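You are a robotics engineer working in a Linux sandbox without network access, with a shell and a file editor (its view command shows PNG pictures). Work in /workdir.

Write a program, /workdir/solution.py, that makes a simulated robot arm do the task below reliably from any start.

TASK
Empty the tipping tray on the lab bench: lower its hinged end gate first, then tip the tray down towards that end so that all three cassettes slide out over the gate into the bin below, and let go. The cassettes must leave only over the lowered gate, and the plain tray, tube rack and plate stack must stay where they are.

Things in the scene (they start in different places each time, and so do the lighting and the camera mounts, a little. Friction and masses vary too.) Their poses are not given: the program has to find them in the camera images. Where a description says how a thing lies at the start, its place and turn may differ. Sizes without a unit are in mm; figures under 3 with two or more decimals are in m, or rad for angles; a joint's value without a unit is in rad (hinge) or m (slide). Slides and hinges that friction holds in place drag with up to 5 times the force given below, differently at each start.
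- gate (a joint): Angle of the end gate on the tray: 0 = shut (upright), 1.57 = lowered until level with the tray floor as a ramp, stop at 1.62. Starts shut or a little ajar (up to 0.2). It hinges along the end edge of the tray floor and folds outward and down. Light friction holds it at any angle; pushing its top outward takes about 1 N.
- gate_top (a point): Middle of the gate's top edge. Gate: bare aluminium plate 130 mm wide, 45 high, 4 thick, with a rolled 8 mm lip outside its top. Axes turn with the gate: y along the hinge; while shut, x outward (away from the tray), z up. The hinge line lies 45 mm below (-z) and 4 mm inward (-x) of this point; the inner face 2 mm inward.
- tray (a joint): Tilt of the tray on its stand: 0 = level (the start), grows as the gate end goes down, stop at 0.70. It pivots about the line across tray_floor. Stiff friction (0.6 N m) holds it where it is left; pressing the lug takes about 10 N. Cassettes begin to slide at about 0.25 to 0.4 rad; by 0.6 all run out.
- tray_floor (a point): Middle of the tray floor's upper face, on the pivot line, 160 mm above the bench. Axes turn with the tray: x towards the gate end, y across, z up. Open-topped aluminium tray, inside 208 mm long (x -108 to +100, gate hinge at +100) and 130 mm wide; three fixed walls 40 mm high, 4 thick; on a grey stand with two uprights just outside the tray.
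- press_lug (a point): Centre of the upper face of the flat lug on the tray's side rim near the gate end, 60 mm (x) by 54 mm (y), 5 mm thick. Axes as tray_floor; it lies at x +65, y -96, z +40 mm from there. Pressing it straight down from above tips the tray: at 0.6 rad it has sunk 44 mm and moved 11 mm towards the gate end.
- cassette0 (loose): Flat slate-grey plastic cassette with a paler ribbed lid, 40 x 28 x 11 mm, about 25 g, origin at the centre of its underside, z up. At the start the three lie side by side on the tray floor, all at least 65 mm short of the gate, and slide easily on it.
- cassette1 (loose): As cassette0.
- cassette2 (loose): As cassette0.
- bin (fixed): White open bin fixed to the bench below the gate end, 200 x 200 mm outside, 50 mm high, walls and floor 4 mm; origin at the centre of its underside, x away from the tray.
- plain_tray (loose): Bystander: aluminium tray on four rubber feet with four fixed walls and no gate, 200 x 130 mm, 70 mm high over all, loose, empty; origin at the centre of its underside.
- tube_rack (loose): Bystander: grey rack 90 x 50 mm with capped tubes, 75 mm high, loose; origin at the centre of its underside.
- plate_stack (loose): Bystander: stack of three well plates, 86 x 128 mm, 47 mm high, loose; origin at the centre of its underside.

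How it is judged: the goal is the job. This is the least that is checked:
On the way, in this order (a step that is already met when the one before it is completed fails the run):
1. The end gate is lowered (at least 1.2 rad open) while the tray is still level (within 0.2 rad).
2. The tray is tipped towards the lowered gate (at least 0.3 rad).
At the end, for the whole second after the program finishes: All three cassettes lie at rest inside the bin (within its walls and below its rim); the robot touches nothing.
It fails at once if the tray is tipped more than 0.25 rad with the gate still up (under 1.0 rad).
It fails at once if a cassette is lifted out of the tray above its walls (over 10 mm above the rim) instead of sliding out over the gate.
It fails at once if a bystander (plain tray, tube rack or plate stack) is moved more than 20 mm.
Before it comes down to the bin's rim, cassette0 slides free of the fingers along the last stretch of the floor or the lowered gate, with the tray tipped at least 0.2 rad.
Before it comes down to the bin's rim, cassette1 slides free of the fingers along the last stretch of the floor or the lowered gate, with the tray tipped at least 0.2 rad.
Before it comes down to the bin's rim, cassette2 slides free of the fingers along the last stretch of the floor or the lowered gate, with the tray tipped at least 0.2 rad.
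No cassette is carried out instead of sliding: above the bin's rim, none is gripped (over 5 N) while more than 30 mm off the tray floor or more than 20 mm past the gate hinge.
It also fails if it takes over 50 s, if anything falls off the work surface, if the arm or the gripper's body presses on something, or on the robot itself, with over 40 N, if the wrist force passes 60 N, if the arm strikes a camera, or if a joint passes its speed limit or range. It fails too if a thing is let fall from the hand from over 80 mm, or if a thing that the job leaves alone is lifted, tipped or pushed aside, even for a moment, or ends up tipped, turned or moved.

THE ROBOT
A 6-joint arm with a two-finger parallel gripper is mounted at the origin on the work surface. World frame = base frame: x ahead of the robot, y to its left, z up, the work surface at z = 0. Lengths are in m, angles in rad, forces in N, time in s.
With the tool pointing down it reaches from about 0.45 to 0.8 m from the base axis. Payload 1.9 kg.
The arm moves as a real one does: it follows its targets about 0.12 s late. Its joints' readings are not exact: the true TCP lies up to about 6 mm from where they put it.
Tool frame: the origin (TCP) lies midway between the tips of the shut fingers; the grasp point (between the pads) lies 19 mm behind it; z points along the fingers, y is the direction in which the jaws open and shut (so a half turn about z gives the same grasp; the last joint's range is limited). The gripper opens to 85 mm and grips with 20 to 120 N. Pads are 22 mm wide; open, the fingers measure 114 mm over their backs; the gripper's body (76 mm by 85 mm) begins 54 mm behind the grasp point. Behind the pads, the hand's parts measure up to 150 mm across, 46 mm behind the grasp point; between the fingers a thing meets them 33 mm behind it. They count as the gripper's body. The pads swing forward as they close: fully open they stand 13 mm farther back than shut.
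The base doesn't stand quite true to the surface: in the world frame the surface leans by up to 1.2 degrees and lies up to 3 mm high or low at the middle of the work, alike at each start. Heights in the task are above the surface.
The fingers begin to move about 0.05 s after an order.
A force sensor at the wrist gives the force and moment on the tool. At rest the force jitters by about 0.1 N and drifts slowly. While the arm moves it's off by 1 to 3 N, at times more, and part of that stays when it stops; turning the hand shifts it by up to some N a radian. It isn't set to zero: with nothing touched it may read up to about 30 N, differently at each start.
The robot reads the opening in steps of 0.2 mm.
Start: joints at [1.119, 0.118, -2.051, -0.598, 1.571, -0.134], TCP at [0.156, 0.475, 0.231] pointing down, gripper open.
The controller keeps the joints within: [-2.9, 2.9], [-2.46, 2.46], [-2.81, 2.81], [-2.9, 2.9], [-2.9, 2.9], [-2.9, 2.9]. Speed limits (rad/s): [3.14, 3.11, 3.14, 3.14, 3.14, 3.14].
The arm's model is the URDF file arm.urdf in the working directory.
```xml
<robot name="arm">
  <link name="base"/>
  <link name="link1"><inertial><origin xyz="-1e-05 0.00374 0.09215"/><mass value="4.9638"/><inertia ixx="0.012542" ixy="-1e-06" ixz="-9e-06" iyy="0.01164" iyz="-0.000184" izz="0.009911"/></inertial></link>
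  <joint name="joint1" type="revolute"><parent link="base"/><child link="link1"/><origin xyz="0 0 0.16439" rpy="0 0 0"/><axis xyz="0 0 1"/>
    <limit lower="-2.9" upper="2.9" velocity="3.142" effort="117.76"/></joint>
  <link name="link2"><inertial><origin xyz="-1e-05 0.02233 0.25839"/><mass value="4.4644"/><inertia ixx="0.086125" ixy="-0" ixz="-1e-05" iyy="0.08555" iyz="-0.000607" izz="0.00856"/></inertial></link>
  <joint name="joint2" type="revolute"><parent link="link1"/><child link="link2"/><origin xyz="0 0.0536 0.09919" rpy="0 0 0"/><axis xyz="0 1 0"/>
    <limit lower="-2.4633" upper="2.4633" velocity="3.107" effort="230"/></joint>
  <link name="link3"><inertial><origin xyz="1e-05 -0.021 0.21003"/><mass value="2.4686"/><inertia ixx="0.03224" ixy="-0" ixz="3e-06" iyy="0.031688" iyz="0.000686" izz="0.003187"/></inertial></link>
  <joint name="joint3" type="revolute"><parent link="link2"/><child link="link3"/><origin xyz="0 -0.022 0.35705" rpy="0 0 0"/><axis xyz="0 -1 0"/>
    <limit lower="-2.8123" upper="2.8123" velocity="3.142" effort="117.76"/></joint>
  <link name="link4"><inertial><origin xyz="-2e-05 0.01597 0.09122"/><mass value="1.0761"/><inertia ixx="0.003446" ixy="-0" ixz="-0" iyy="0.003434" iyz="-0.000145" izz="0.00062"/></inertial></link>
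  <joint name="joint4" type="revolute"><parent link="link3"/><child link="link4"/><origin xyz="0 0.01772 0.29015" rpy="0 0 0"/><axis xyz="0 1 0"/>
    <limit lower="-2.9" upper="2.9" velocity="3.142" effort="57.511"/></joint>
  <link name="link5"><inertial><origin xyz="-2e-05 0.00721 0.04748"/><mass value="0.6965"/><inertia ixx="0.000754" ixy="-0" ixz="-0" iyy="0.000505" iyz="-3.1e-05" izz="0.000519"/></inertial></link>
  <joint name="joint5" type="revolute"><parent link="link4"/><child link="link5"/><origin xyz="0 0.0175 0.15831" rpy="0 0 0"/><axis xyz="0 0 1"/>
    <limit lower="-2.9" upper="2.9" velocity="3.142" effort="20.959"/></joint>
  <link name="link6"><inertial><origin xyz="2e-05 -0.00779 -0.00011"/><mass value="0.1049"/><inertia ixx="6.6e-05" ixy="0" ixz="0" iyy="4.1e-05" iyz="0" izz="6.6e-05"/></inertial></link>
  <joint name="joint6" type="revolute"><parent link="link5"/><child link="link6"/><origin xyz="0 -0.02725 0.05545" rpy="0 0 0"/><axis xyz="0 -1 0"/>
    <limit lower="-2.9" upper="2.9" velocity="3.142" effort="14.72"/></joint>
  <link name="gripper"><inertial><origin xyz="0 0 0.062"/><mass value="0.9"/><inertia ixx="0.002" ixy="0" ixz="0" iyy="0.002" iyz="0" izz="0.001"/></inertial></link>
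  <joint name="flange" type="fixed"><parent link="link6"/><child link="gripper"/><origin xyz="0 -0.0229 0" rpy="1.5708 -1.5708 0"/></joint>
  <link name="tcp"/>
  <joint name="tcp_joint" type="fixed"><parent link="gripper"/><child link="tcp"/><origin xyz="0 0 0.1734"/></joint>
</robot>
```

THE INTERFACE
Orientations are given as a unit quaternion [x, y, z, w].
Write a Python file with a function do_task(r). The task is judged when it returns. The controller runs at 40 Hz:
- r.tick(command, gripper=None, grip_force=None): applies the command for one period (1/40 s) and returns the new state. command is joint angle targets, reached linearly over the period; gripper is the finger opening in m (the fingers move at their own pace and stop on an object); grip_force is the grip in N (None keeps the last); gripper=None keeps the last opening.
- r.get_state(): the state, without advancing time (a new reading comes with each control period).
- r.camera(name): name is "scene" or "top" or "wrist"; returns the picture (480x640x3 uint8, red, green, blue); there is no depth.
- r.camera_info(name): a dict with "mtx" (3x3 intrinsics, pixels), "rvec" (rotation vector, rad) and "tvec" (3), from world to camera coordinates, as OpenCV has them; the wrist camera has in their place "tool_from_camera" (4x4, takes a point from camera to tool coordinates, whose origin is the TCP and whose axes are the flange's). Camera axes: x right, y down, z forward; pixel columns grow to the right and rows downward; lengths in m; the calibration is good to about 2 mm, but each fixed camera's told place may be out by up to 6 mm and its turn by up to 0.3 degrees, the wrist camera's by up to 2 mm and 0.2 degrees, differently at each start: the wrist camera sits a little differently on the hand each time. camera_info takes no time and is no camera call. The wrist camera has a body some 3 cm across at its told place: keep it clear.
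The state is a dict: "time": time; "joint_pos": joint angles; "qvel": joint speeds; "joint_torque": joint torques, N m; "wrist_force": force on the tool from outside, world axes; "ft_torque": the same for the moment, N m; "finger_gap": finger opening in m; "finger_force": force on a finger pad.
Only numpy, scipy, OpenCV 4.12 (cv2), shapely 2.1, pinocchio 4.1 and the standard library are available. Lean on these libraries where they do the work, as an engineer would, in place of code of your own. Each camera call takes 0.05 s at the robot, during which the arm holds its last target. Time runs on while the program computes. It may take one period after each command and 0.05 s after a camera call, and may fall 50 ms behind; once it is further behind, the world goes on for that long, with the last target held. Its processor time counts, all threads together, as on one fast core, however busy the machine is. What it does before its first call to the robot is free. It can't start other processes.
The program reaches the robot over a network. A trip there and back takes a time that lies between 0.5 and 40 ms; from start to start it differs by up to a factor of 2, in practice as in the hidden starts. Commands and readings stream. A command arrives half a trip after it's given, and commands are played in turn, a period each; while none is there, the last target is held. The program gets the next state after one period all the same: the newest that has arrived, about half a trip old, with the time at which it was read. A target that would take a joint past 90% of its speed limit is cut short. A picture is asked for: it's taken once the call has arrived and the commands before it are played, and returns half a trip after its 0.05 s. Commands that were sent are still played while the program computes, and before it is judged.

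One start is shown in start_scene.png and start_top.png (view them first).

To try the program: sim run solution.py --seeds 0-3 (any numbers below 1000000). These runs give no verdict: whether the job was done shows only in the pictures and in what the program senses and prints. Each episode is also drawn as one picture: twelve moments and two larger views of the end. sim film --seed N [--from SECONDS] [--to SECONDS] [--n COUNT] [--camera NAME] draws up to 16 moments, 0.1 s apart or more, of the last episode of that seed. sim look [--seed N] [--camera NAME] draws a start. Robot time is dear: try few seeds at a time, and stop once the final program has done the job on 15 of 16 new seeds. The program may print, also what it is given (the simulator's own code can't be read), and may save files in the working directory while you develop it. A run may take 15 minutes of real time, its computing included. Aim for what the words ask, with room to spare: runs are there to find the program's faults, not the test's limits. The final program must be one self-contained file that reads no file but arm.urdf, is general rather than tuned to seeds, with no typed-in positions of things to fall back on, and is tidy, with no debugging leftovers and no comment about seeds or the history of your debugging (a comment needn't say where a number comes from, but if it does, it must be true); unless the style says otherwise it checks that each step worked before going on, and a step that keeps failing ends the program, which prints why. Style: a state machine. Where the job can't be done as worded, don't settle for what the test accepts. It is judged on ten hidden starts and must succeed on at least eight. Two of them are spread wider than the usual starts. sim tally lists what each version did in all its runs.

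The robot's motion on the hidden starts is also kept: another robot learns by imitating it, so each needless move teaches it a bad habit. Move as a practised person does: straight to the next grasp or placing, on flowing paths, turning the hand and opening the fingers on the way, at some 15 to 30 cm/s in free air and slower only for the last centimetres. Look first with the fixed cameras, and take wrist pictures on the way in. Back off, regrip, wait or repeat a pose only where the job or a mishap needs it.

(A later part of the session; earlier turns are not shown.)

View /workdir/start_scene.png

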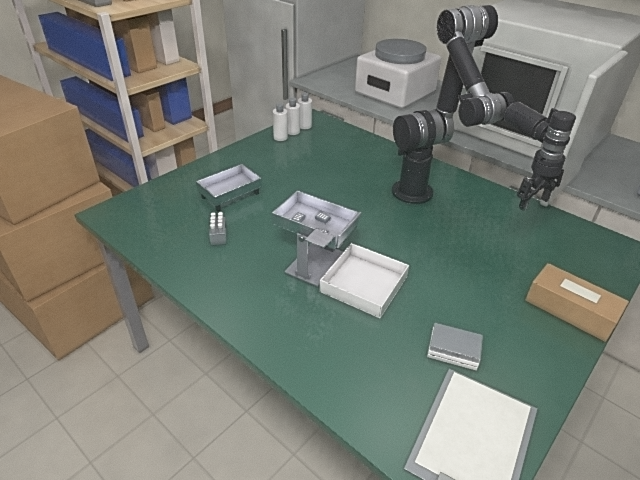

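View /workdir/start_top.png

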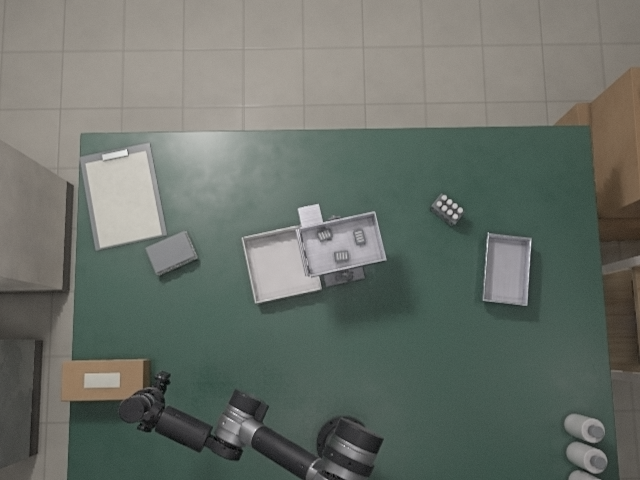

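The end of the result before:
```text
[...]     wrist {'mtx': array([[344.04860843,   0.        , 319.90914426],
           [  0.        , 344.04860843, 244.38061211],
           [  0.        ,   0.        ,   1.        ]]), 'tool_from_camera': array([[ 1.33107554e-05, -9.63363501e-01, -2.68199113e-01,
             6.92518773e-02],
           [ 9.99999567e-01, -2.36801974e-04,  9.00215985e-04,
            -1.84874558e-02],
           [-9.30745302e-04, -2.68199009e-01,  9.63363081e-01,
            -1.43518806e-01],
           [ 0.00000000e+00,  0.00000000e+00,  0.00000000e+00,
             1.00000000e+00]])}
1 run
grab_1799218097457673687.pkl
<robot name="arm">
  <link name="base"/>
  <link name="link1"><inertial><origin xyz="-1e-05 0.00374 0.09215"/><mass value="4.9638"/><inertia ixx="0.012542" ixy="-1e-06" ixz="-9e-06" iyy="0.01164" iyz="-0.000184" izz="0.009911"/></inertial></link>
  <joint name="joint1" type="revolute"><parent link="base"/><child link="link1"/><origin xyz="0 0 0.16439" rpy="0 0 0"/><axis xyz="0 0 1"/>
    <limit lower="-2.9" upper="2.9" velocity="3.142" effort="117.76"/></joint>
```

```bash
cd /workdir; python3 -c "
import cv2,numpy as np,pickle,glob,pinocchio as pin
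np.set_printoptions(precision=3,suppress=True)
d=pickle.load(open(glob.glob('data/grab*')[0],'rb'))
m=pin.buildModelFromUrdf('arm.urdf');da=m.createData()
pin.framesForwardKinematics(m,da,d['state']['joint_pos']);print(da.oMf[m.getFrameId('tcp')])
for n in('top','scene'):
  i=d[n][1];R=cv2.Rodrigues(i['rvec'])[0];print(n,-R.T@i['tvec'])
a=d['top'][0][190:320,235:405,::-1];b=d['scene'][0][165:320,255:410,::-1]
cv2.imwrite('pics/z.png',np.hstack([cv2.resize(a,(1020,780),interpolation=cv2.INTER_CUBIC),cv2.resize(b,(780,780),interpolation=cv2.INTER_CUBIC)]))
"
```

View /workdir/pics/z.png

```text
  R =
    0.312481     0.949924 -0.000549641
    0.949923    -0.312481  -0.00111232
 -0.00122837 -0.000174538    -0.999999
  p = 0.156107 0.474739 0.230779

top [ 0.283 -0.002  1.92 ]
scene [1.402 0.739 1.084]
```

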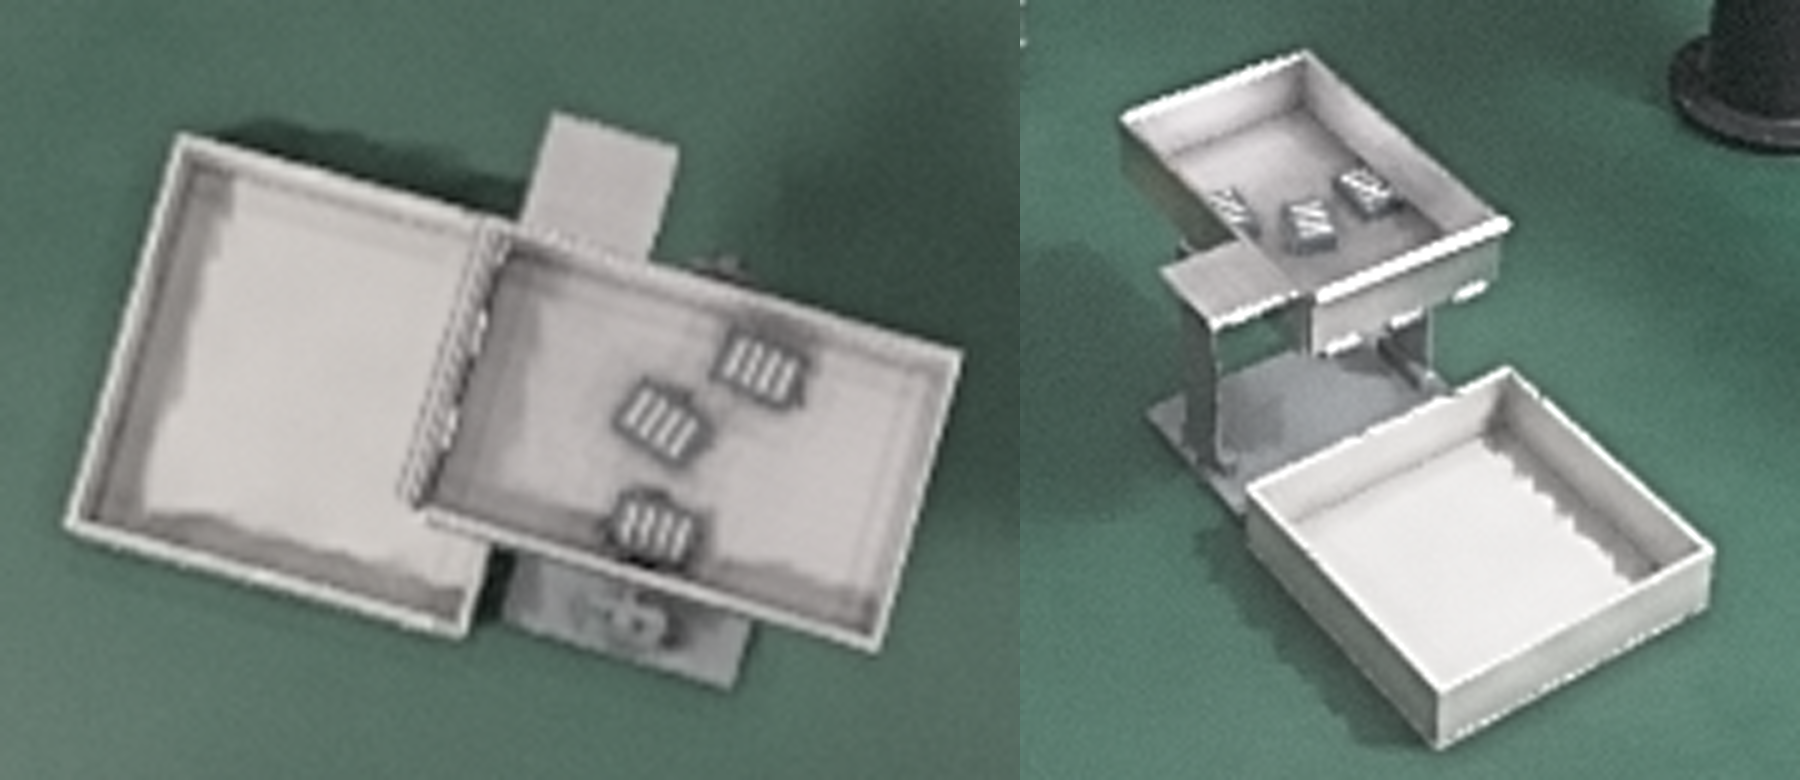

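```bash
cd /workdir; cat > dev/base.py <<'E'
"""Empty the tipping tray."""
from dataclasses import dataclass

import cv2
import numpy as np
import pinocchio as pin
from scipy.interpolate import BPoly
from scipy.ndimage import map_coordinates
from scipy.optimize import least_squares

cv2.setNumThreads(1)
DT = 1 / 40
PIVOT_HEIGHT = 0.160
RIM_Z = 0.040
BACK_X, HINGE_X, SIDE_Y = -0.112, 0.100, 0.069
LUG_X0, LUG_X1, LUG_Y = 0.035, 0.095, -0.123

def pose(xyz, roll=0.0, pitch=0.0, yaw=0.0):
    return pin.SE3(pin.rpy.rpyToMatrix(roll, pitch, yaw), np.array(xyz, float))

def place(frame, points):
    return np.asarray(points) @ frame.rotation.T + frame.translation

@dataclass
class View:
    image: np.ndarray
    mtx: np.ndarray
    camera: pin.SE3

    def project(self, points):
        p = place(self.camera.inverse(), points) @ self.mtx.T
        return p[..., :2] / p[..., 2:]

    def rectify(self, frame, xs, ys, z):
        grid = np.stack(np.broadcast_arrays(xs[None], ys[:, None], z), -1)
        uv = self.project(place(frame, grid)).astype(np.float32)
        return cv2.remap(self.image, uv, None, cv2.INTER_LINEAR)

def fixed_view(image, info):
    world = pin.SE3(cv2.Rodrigues(np.array(info['rvec'],float))[0], np.array(info['tvec'], float))
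    return View(image, np.array(info['mtx']), world.inverse())

def greenness(image):
    r, g, b = np.moveaxis(image.astype(np.float32), -1, 0)
    return (g - r) / (g + r + 20)

def search_tray(view):
    step = 0.005
    xs, ys = np.arange(0.15, 1.1, step), np.arange(-0.7, 0.7, step)
    flat = view.rectify(pin.SE3.Identity(), xs, ys, PIVOT_HEIGHT + RIM_Z)
    green = greenness(flat)
    solid = np.clip(1.3 - 2*green / np.percentile(green, 70), 0, 1).astype(np.float32)
    n = 44
    gx, gy = np.meshgrid(*[np.arange(-n, n + 1) * step] * 2)
    best = (-np.inf,)
    for yaw in np.radians(np.arange(0, 360, 6)):
        x = np.cos(yaw) * gx + np.sin(yaw) * gy + 0.03
        y = np.cos(yaw) * gy - np.sin(yaw) * gx
        def box(x0, x1, y0, y1, grow=0.0):
            return (x > x0 - grow) & (x < x1 + grow) & (y > y0 - grow) & (y < y1 + grow)
        tray, lug = (BACK_X, HINGE_X, -SIDE_Y, SIDE_Y), (LUG_X0, LUG_X1, LUG_Y, -SIDE_Y)
        body = box(*tray) | box(*lug)
        parts = ((box(*tray) & ~box(*tray,-0.025), 1), (box(*lug), 1), (box(0.12, 0.2, -0.06, 0.06), 1),
                 (box(*tray, 0.025) & ~body & (x < -0.05), -1.5), (box(*lug, 0.025) & ~body, -1.5))
        kernel = sum(w * m / m.sum() for m, w in parts).astype(np.float32) / 3
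        score = cv2.matchTemplate(solid, kernel, cv2.TM_CCORR)
        _, top, _, (i, j) = cv2.minMaxLoc(score)
        if top > best[0]:
            best = top, xs[i + n]-0.03*np.cos(yaw), ys[j + n]-0.03*np.sin(yaw), yaw
        ALL.append((round(top,2),round(np.degrees(yaw)),xs[i+n],ys[j+n]))
    return best
ALL=[]
E
cat > dev/t1.py <<'E'
import sys,pickle,glob,time;sys.path.insert(0,'dev')
from base import *
d=pickle.load(open(glob.glob('data/grab*')[0],'rb'))
out=[]
for f in ['start_top.png']+[f'pics/look_{1+2*i}.png' for i in range(8)]:
    im=cv2.imread(f)[...,::-1].copy();v=fixed_view(im,d['top'][1]);ALL.clear()
    t=time.time();b=search_tray(v);print(np.round(b,3),round(time.time()-t,3),max(a for a in ALL if abs((a[1]-np.degrees(b[3])+180)%360-180)>25))
    T=pose([b[1],b[2],.16],yaw=b[3])
    P=np.array([[-.112,-.069],[.035,-.069],[.035,-.123],[.095,-.123],[.095,-.069],[.1,-.069],[.1,.069],[-.112,.069]]);P=np.c_[P,np.full(8,.04)]
    big=cv2.resize(im,None,fx=3,fy=3,interpolation=cv2.INTER_CUBIC)
    cv2.polylines(big,[np.int32(v.project(place(T,P))*3+1)],True,(255,0,0));out.append(big[500:1000,600:1260,::-1])
cv2.imwrite('pics/z.png',np.vstack([np.hstack(out[i:i+3]) for i in(0,3,6)]))
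E
python3 dev/t1.py
```

View /workdir/pics/z.png

```text
[ 0.867  0.561 -0.009  1.78 ] 0.182 (0.66, 132, np.float64(0.5950000000000004), np.float64(-0.014999999999999347))
[ 0.879  0.516 -0.029  1.257] 0.206 (0.69, 102, np.float64(0.5400000000000004), np.float64(-0.044999999999999374))
[ 0.872  0.559 -0.014  1.885] 0.131 (0.67, 186, np.float64(0.5800000000000004), np.float64(0.13000000000000078))
[0.858 0.509 0.046 1.361] 0.135 (0.67, 150, np.float64(0.5950000000000004), np.float64(0.1500000000000008))
[0.888 0.565 0.    1.571] 0.138 (0.68, 120, np.float64(0.5950000000000004), np.float64(-0.009999999999999343))
[0.853 0.496 0.016 1.257] 0.155 (0.68, 102, np.float64(0.5200000000000004), np.float64(6.661338147750939e-16))
[0.905 0.612 0.01  1.466] 0.133 (0.67, 162, np.float64(0.6850000000000005), np.float64(0.12500000000000078))
[ 0.866  0.497 -0.08   1.466] 0.133 (0.67, 162, np.float64(0.5700000000000004), np.float64(0.05000000000000071))
[0.829 0.554 0.101 1.361] 0.134 (0.65, 108, np.float64(0.5800000000000004), np.float64(0.08500000000000074))
```

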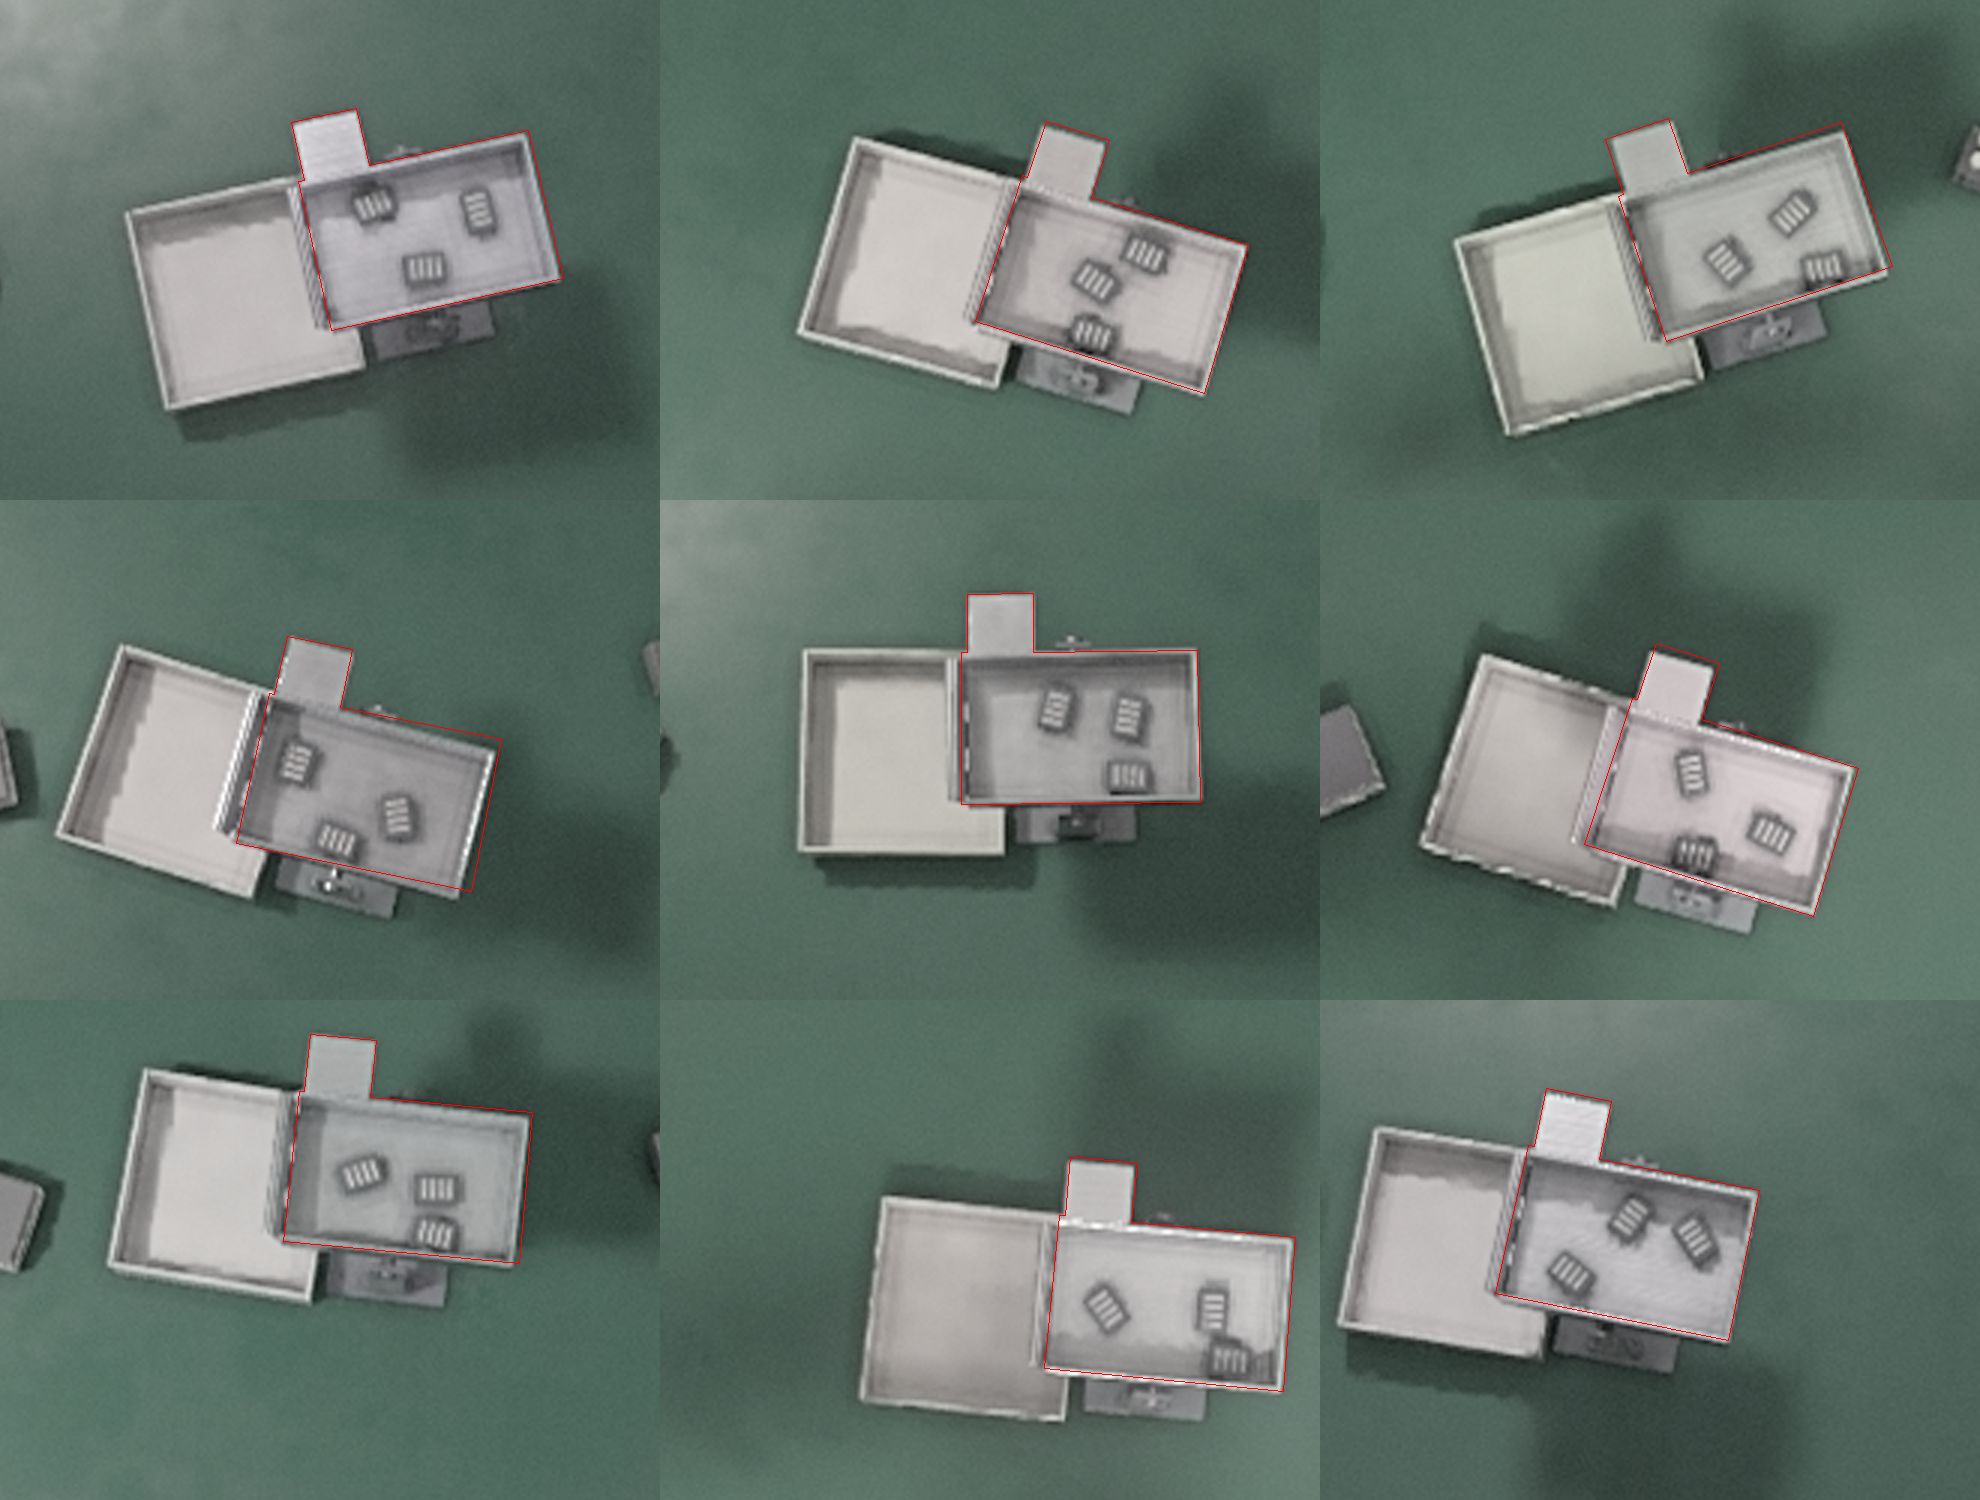

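```bash
cd /workdir; cat > dev/arm.py <<'E'

def hand_down(yaw):
    return pin.rpy.rpyToMatrix(np.pi, 0.0, yaw)

def bezier(*controls, n=80):
    return BPoly(np.array(controls, float)[:, None], [0, 1])(np.linspace(0, 1, n))

class Arm:
    def __init__(self, r, model):
        self.r, self.model, self.data = r, model, model.createData()
        self.tcp = model.getFrameId("tcp")
        self.state = r.get_state()
        self.q = np.array(self.state["joint_pos"])
        self.speed = 0.0
        self.log=[]

    def fk(self, q):
        pin.framesForwardKinematics(self.model, self.data, np.asarray(q))
        return self.data.oMf[self.tcp].copy()

    def ik(self, goal):
        q = self.q.copy()
        for _ in range(10):
            error = pin.log6(self.fk(q).actInv(goal)).vector
            if np.linalg.norm(error) < 1e-5:
                break
            jac = pin.computeFrameJacobian(self.model, self.data, q, self.tcp, pin.LOCAL)
            q += np.linalg.solve(jac.T @ jac + 1e-6 * np.eye(6), jac.T @ error)
        return q

    def tick(self):
        self.state = self.r.tick(self.q, gripper=0.0, grip_force=60)
        self.log.append((self.q.copy(),self.state))

    def follow(self, points, rotation, limit, end_speed=0.0):
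        start = self.fk(self.q)
        turn = pin.log3(start.rotation.T @ rotation)
        ds = np.linalg.norm(np.diff(points, axis=0), axis=1)
        v = np.broadcast_to(limit, len(points)).astype(float)
        v[0], v[-1] = self.speed, end_speed
        for i in range(len(ds)):
            v[i + 1] = min(v[i + 1], np.sqrt(v[i] ** 2 + 2 * 0.6 * ds[i]))
        for i in reversed(range(len(ds))):
            v[i] = min(v[i], np.sqrt(v[i + 1] ** 2 + 2 * 0.6 * ds[i]))
        t = np.r_[0, np.cumsum(2 * ds / (v[1:] + v[:-1]))]
        for now in np.linspace(0, t[-1], int(np.ceil(t[-1] / DT)) + 1)[1:]:
            p = np.array([np.interp(now, t, axis) for axis in points.T])
            u = now / t[-1]
            self.q = self.ik(pin.SE3(start.rotation @ pin.exp3(turn * u * u * (3 - 2 * u)), p))
            self.speed = np.interp(now, t, v)
            self.tick()
E
cat > dev/p1.py <<'E'
import pickle,time
def do_task(r):
    model=pin.buildModelFromUrdf('arm.urdf')
    D={}
    top=fixed_view(r.camera('top'),r.camera_info('top'))
    D['top']=(top.image,r.camera_info('top'))
    b=search_tray(top);T=pose([b[1],b[2],.16],yaw=b[3]);D['b']=b;print(b)
    a=Arm(r,model);R=hand_down(b[3])
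    D['w']=[];D['info']=r.camera_info('wrist')
    def pic():
        s0=r.get_state();im=r.camera('wrist');s1=r.get_state();D['w'].append((im,s0,s1));print(s0['time'],s1['time'],np.round(a.fk(s1['joint_pos']).translation-a.fk(a.q).translation,4))
    p=a.fk(a.q).translation
    a.follow(bezier(p,place(T,[.085,0,.19]),place(T,[.085,0,.115])),R,.3,.08)
    pic()
    a.follow(bezier(a.fk(a.q).translation,place(T,[.085,0,.085])),R,.08)
    for _ in range(14):a.tick()
    pic()
    a.follow(bezier(a.fk(a.q).translation,place(T,[.085,-.05,.085])),R,.15,.15)
    pic()
    a.follow(bezier(a.fk(a.q).translation,place(T,[.085,-.1,.085])),R,.15)
    for _ in range(14):a.tick()
    pic()
    D['log']=a.log
    pickle.dump(D,open('data/p1_%d.pkl'%time.time_ns(),'wb'))
E
cat dev/base.py dev/arm.py dev/p1.py > dev/run.py; sim run dev/run.py --seeds 1-3
python3 -c "
import cv2,numpy as np,pickle,glob
cv2.imwrite('pics/z.png',np.vstack([np.hstack([pickle.load(open(f,'rb'))['w'][i][0][...,::-1] for i in (0,1,3)]) for f in sorted(glob.glob('data/p1*'))]))"
```

View /workdir/pics/z.png

```text
seed 1: ran (6.07 s, 0.07 s of it while the program computed)
  peaks (forces smoothed over 0.04 s; joint_speed as a share of its limit): {'wrist_N': 1.08, 'joint_speed': 0.35}
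  printed:
    (0.8713060617446899, np.float64(0.5542705098312488), np.float64(0.001468304511146084), np.float64(1.8849555921538759))
    2.375 2.45 [-0.0022  0.0013  0.0071]
    3.25 3.3167 [-0.0001  0.0001 -0.0002]
    3.7917 3.8667 [-0.0068 -0.0055 -0.    ]
    4.6917 4.7583 [-0.0001 -0.0003 -0.0002]
seed 2: ran (5.94 s, 0.05 s of it while the program computed)
  peaks (forces smoothed over 0.04 s; joint_speed as a share of its limit): {'wrist_N': 1.08, 'joint_speed': 0.23}
  printed:
    (0.8688950538635254, np.float64(0.5137626492754676), np.float64(0.05065557197798657), np.float64(1.361356816555577))
    2.2583 2.3333 [-0.0022  0.0005  0.0074]
    3.1333 3.2 [ 0.     -0.0003 -0.0002]
    3.675 3.7417 [-0.0089  0.0032  0.    ]
    4.5667 4.6333 [-0.0002  0.0003 -0.0003]
seed 3: ran (6.06 s, 0.07 s of it while the program computed)
  peaks (forces smoothed over 0.04 s; joint_speed as a share of its limit): {'wrist_N': 1.1, 'joint_speed': 0.27}
  printed:
    (0.8576763868331909, np.float64(0.5500000000000004), np.float64(0.02000000000000071), np.float64(1.5707963267948966))
    2.375 2.4417 [-0.0028  0.0011  0.0077]
    3.2417 3.3083 [-0.     -0.0001 -0.0002]
    3.7833 3.8583 [-0.008   0.001  -0.0001]
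    4.6833 4.75 [-0.0002  0.0002 -0.0003]
seed 1 drawn, picture: /workdir/pics/film_4_1.png
seed 2 drawn, picture: /workdir/pics/film_4_2.png
seed 3 drawn, picture: /workdir/pics/film_4_3.png
3 run
```

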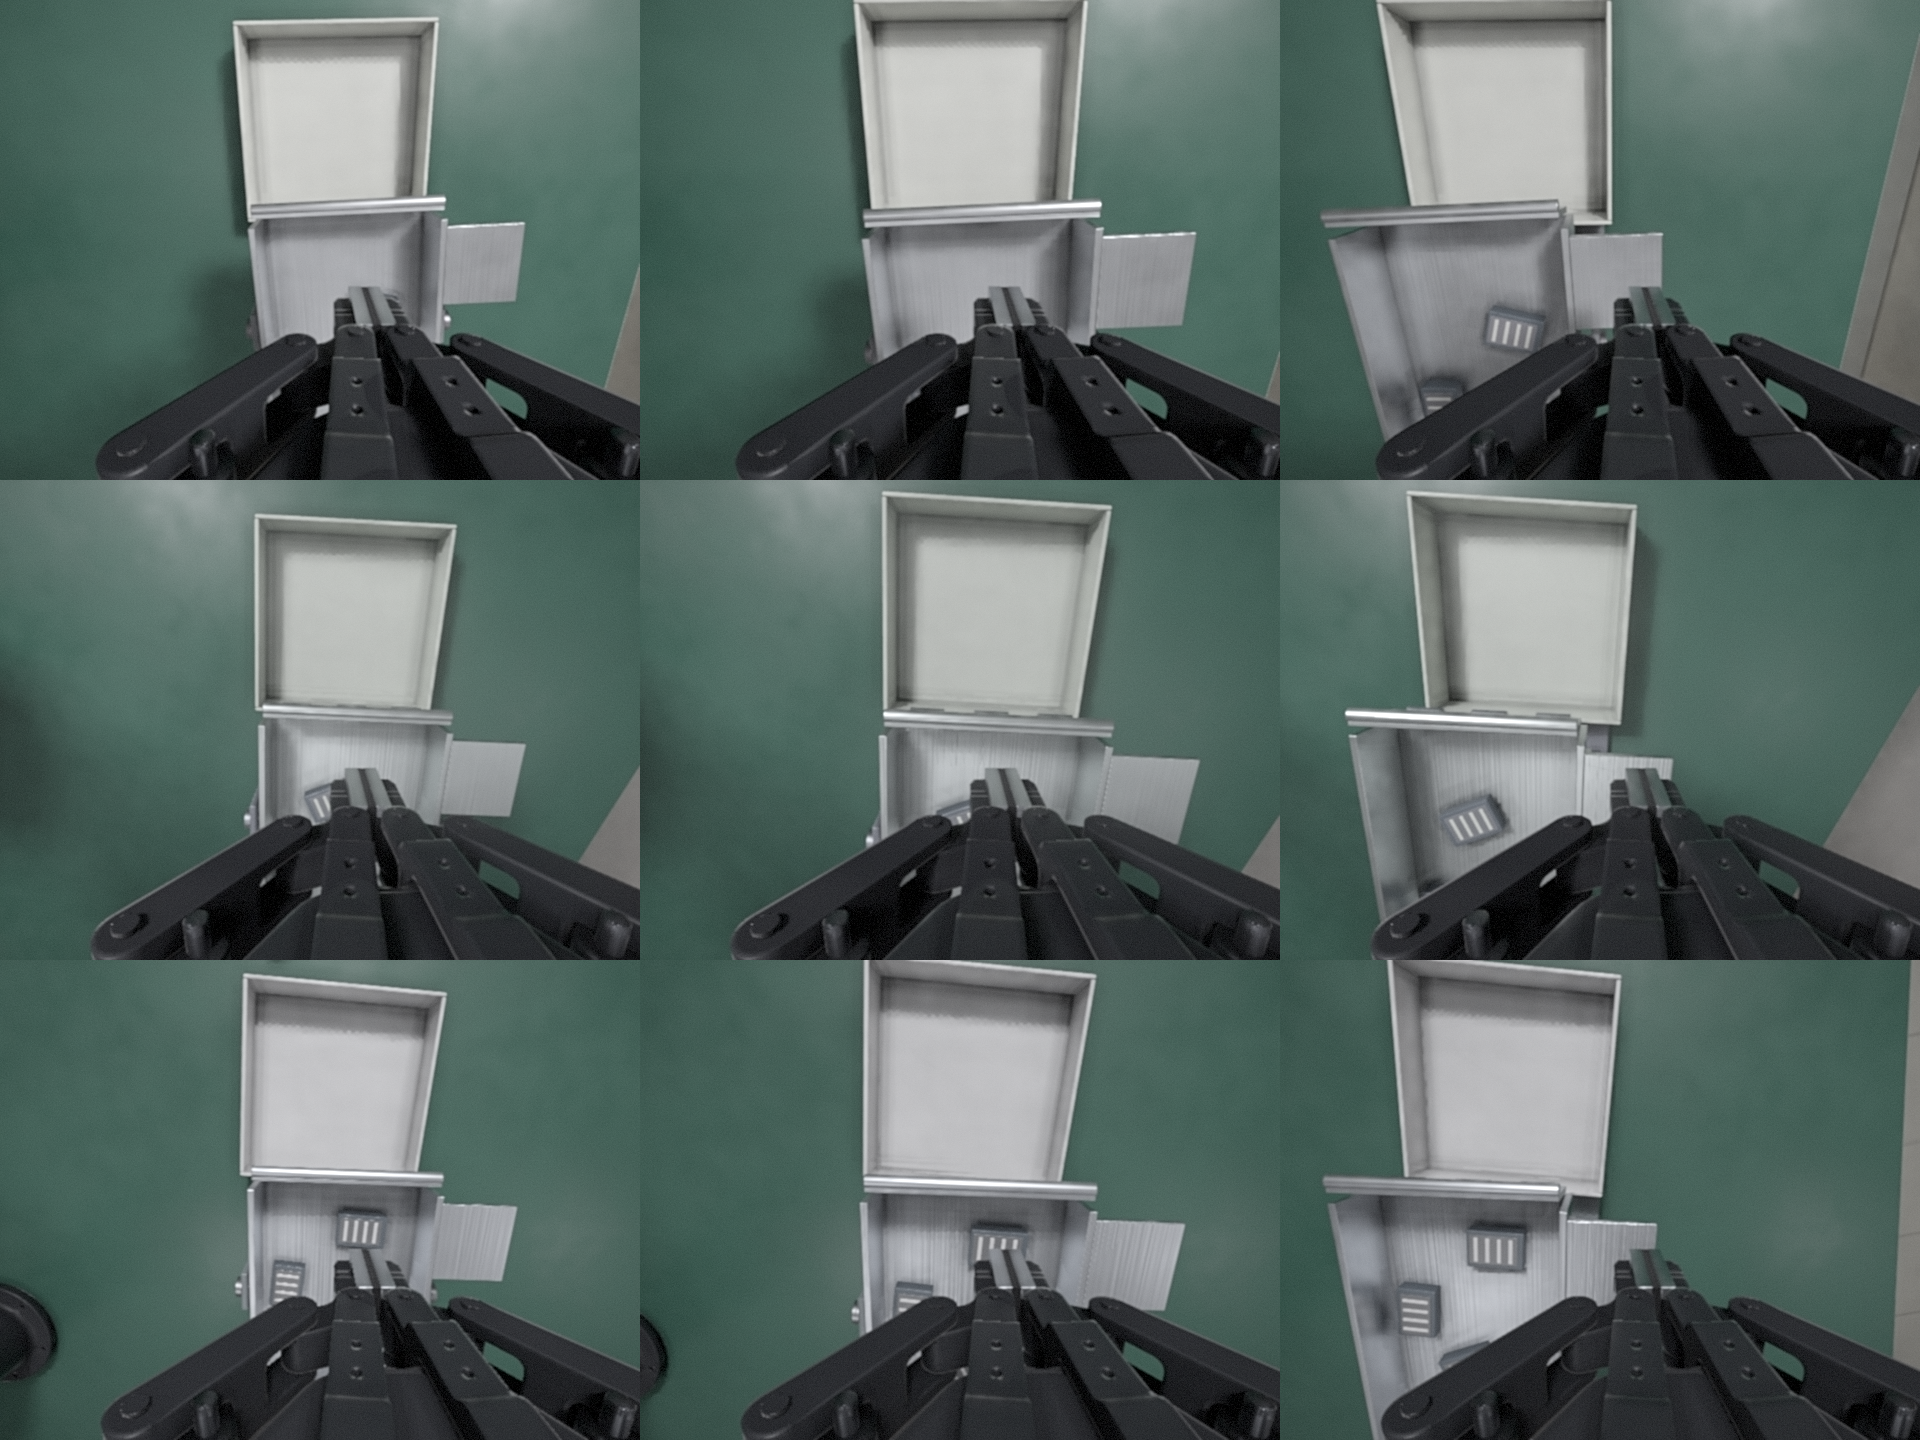

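```bash
cd /workdir; cat > dev/fit.py <<'E'

def edge_samples(corners_list, spacing=0.004):
    pts, out = [], []
    for a, b in corners_list:
        a, b = np.array(a), np.array(b)
        L = np.linalg.norm(b - a); d = (b - a) / L
        s = np.arange(0.004, L - 0.003, spacing)
        pts.append(a + s[:, None] * d); out.append(np.tile(d, (len(s), 1)))
    return np.vstack(pts), np.vstack(out)

def outline(x_from):
    z=RIM_Z
    e=[((HINGE_X, SIDE_Y,z), (x_from, SIDE_Y,z)), ((LUG_X0,-SIDE_Y,z),(LUG_X0,LUG_Y,z)),((LUG_X0,LUG_Y,z),(LUG_X1,LUG_Y,z)),((LUG_X1,LUG_Y,z),(LUG_X1,-SIDE_Y-.004,z))]
    if x_from<0: e+=[((x_from,SIDE_Y,z),(x_from,-SIDE_Y,z)),((x_from,-SIDE_Y,z),(LUG_X0,-SIDE_Y,z))]
    return edge_samples(e)

def find_edges(view, points, along, reach):
    uv = view.project(points)
    tangent = view.project(points + 1e-3 * along) - uv
    tangent /= np.linalg.norm(tangent, axis=1, keepdims=True)
    normal = np.c_[-tangent[:, 1], tangent[:, 0]]
    offs = np.arange(-reach - 2, reach + 2.1, 0.5)
    grid = (uv[:, None] + offs[None, :, None] * normal[:, None]).astype(np.float32)
    strip = sum(cv2.remap(view.image, grid + np.float32(k * tangent[:, None]), None, cv2.INTER_LINEAR).astype(np.float32) for k in (-1,0,1))/3
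    from scipy.ndimage import gaussian_filter1d
    metal = np.log(strip[...,0]+30)*W - 4*greenness(strip)
    slope = -gaussian_filter1d(metal, 2, axis=1, order=1)[:,3:-3]
    k = slope[:,1:-1].argmax(1)+1; i=np.arange(len(k))
    a,b,c=slope[i,k-1],slope[i,k],slope[i,k+1]
    sub=np.clip(0.5*(a-c)/np.minimum(a-2*b+c,-1e-9),-1,1)
    o=offs[3:-3][k]+0.5*sub
    return uv+o[:,None]*normal, normal, b
W=.5
def fit(view, guess, model, sigma, reaches):
    pts, along = model
    x = np.zeros(6); sigma=np.array(sigma)
    def moved(x): return guess*pose(x[:3]*sigma[:3], *(x[3:]*sigma[3:]))
    for reach in reaches:
        T=moved(x)
        uv,n,b=find_edges(view, place(T,pts), along@T.rotation.T, reach)
        ok=b>0.025
        def res(x): return np.r_[((view.project(place(moved(x),pts))-uv)*n).sum(1)[ok], x]
        x=least_squares(res,x,loss='cauchy',f_scale=max(reach/5,.7),max_nfev=15).x
    rr=res(x)[:-6]
    return moved(x), (np.abs(rr)<1).sum()/len(pts), uv, rr,b
E
cat > dev/t2.py <<'E'
import sys,pickle,glob,time
exec(open('dev/base.py').read()+open('dev/arm.py').read()+open('dev/fit.py').read())
np.set_printoptions(precision=1,suppress=True,linewidth=150)
m=pin.buildModelFromUrdf('arm.urdf');da=m.createData()
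def fk(q): pin.framesForwardKinematics(m,da,q);return da.oMf[m.getFrameId('tcp')].copy()
def sh(T): return np.r_[T.translation*1e3,np.degrees(pin.rpy.matrixToRpy(T.rotation))]
out=[]
for f in sorted(glob.glob('data/p1*')):
    D=pickle.load(open(f,'rb'));b=D['b'];T=pose([b[1],b[2],.16],yaw=b[3]);v=fixed_view(*D['top'])
    print('coarse',sh(T))
    T,q,*_=fit(v,T,outline(BACK_X),[.01,.01,1e-4,1e-3,1e-3,.1],(5,2));print('top',sh(T),q)
    for k,(im,s0,s1) in enumerate(D['w'][:2]):
        v=View(im,D['info']['mtx'],fk(s1['joint_pos'])*pin.SE3(np.array(D['info']['tool_from_camera'])))
        t=time.time();T2,q,uv,rr,b=fit(v,T,outline(.025),[.01,.01,.01,.005,.005,.05],(28,10,4));print(k,sh(T2),round(q,2),round(np.median(abs(rr)),2),round(time.time()-t,3),np.percentile(b,[5,50])*100,(fk(s0['joint_pos']).translation-fk(s1['joint_pos']).translation)*1e3)
        big=cv2.resize(im,None,fx=3,fy=3,interpolation=cv2.INTER_CUBIC)
        for p in v.project(place(T2,outline(.025)[0])): cv2.circle(big,np.int32(p*3+1),2,(255,0,0),-1)
        for p in uv: cv2.circle(big,np.int32(p*3+1),1,(0,0,255),-1)
        out.append(big[570:1170,640:1740,::-1])
cv2.imwrite('pics/z.png',np.vstack([np.hstack(out[i:i+2]) for i in(0,2,4)]))
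E
python3 dev/t2.py
```

View /workdir/pics/z.png

```text
coarse [550.  20. 160.   0.  -0.  90.]
top [549.5  20.4 160.   -0.   -0.   92.8] 0.9363057324840764
0 [551.9  26.2 153.3  -0.    0.   92.6] 1.0 0.16 0.023 [8.5 9.2] [-5.1  3.6  5.5]
1 [547.9  28.7 156.7  -0.   -0.1  92.4] 1.0 0.12 0.02 [8.2 9.3] [-0.  0. -0.]
coarse [554.3   1.5 160.    0.   -0.  108. ]
top [550.9   3.9 160.   -0.    0.  105.3] 0.9554140127388535
0 [558.2  -9.3 150.3  -0.   -1.3 105.4] 0.98 0.09 0.022 [5.3 8.2] [-5.2  4.2  6.1]
1 [554.9  -8.  155.4  -0.   -0.1 105.1] 0.72 0.12 0.035 [0.5 8.1] [-0. -0. -0.]
coarse [513.8  50.7 160.    0.   -0.   78. ]
top [510.6  52.7 160.   -0.   -0.   76. ] 0.8662420382165605
0 [506.7  50.  150.3   0.   -0.2  75.8] 1.0 0.15 0.029 [5.8 9.3] [-5.4  3.6  6.2]
1 [502.3  52.8 154.3   0.   -0.9  75.8] 0.85 0.12 0.046 [1.9 8.4] [-0. -0. -0.]
```

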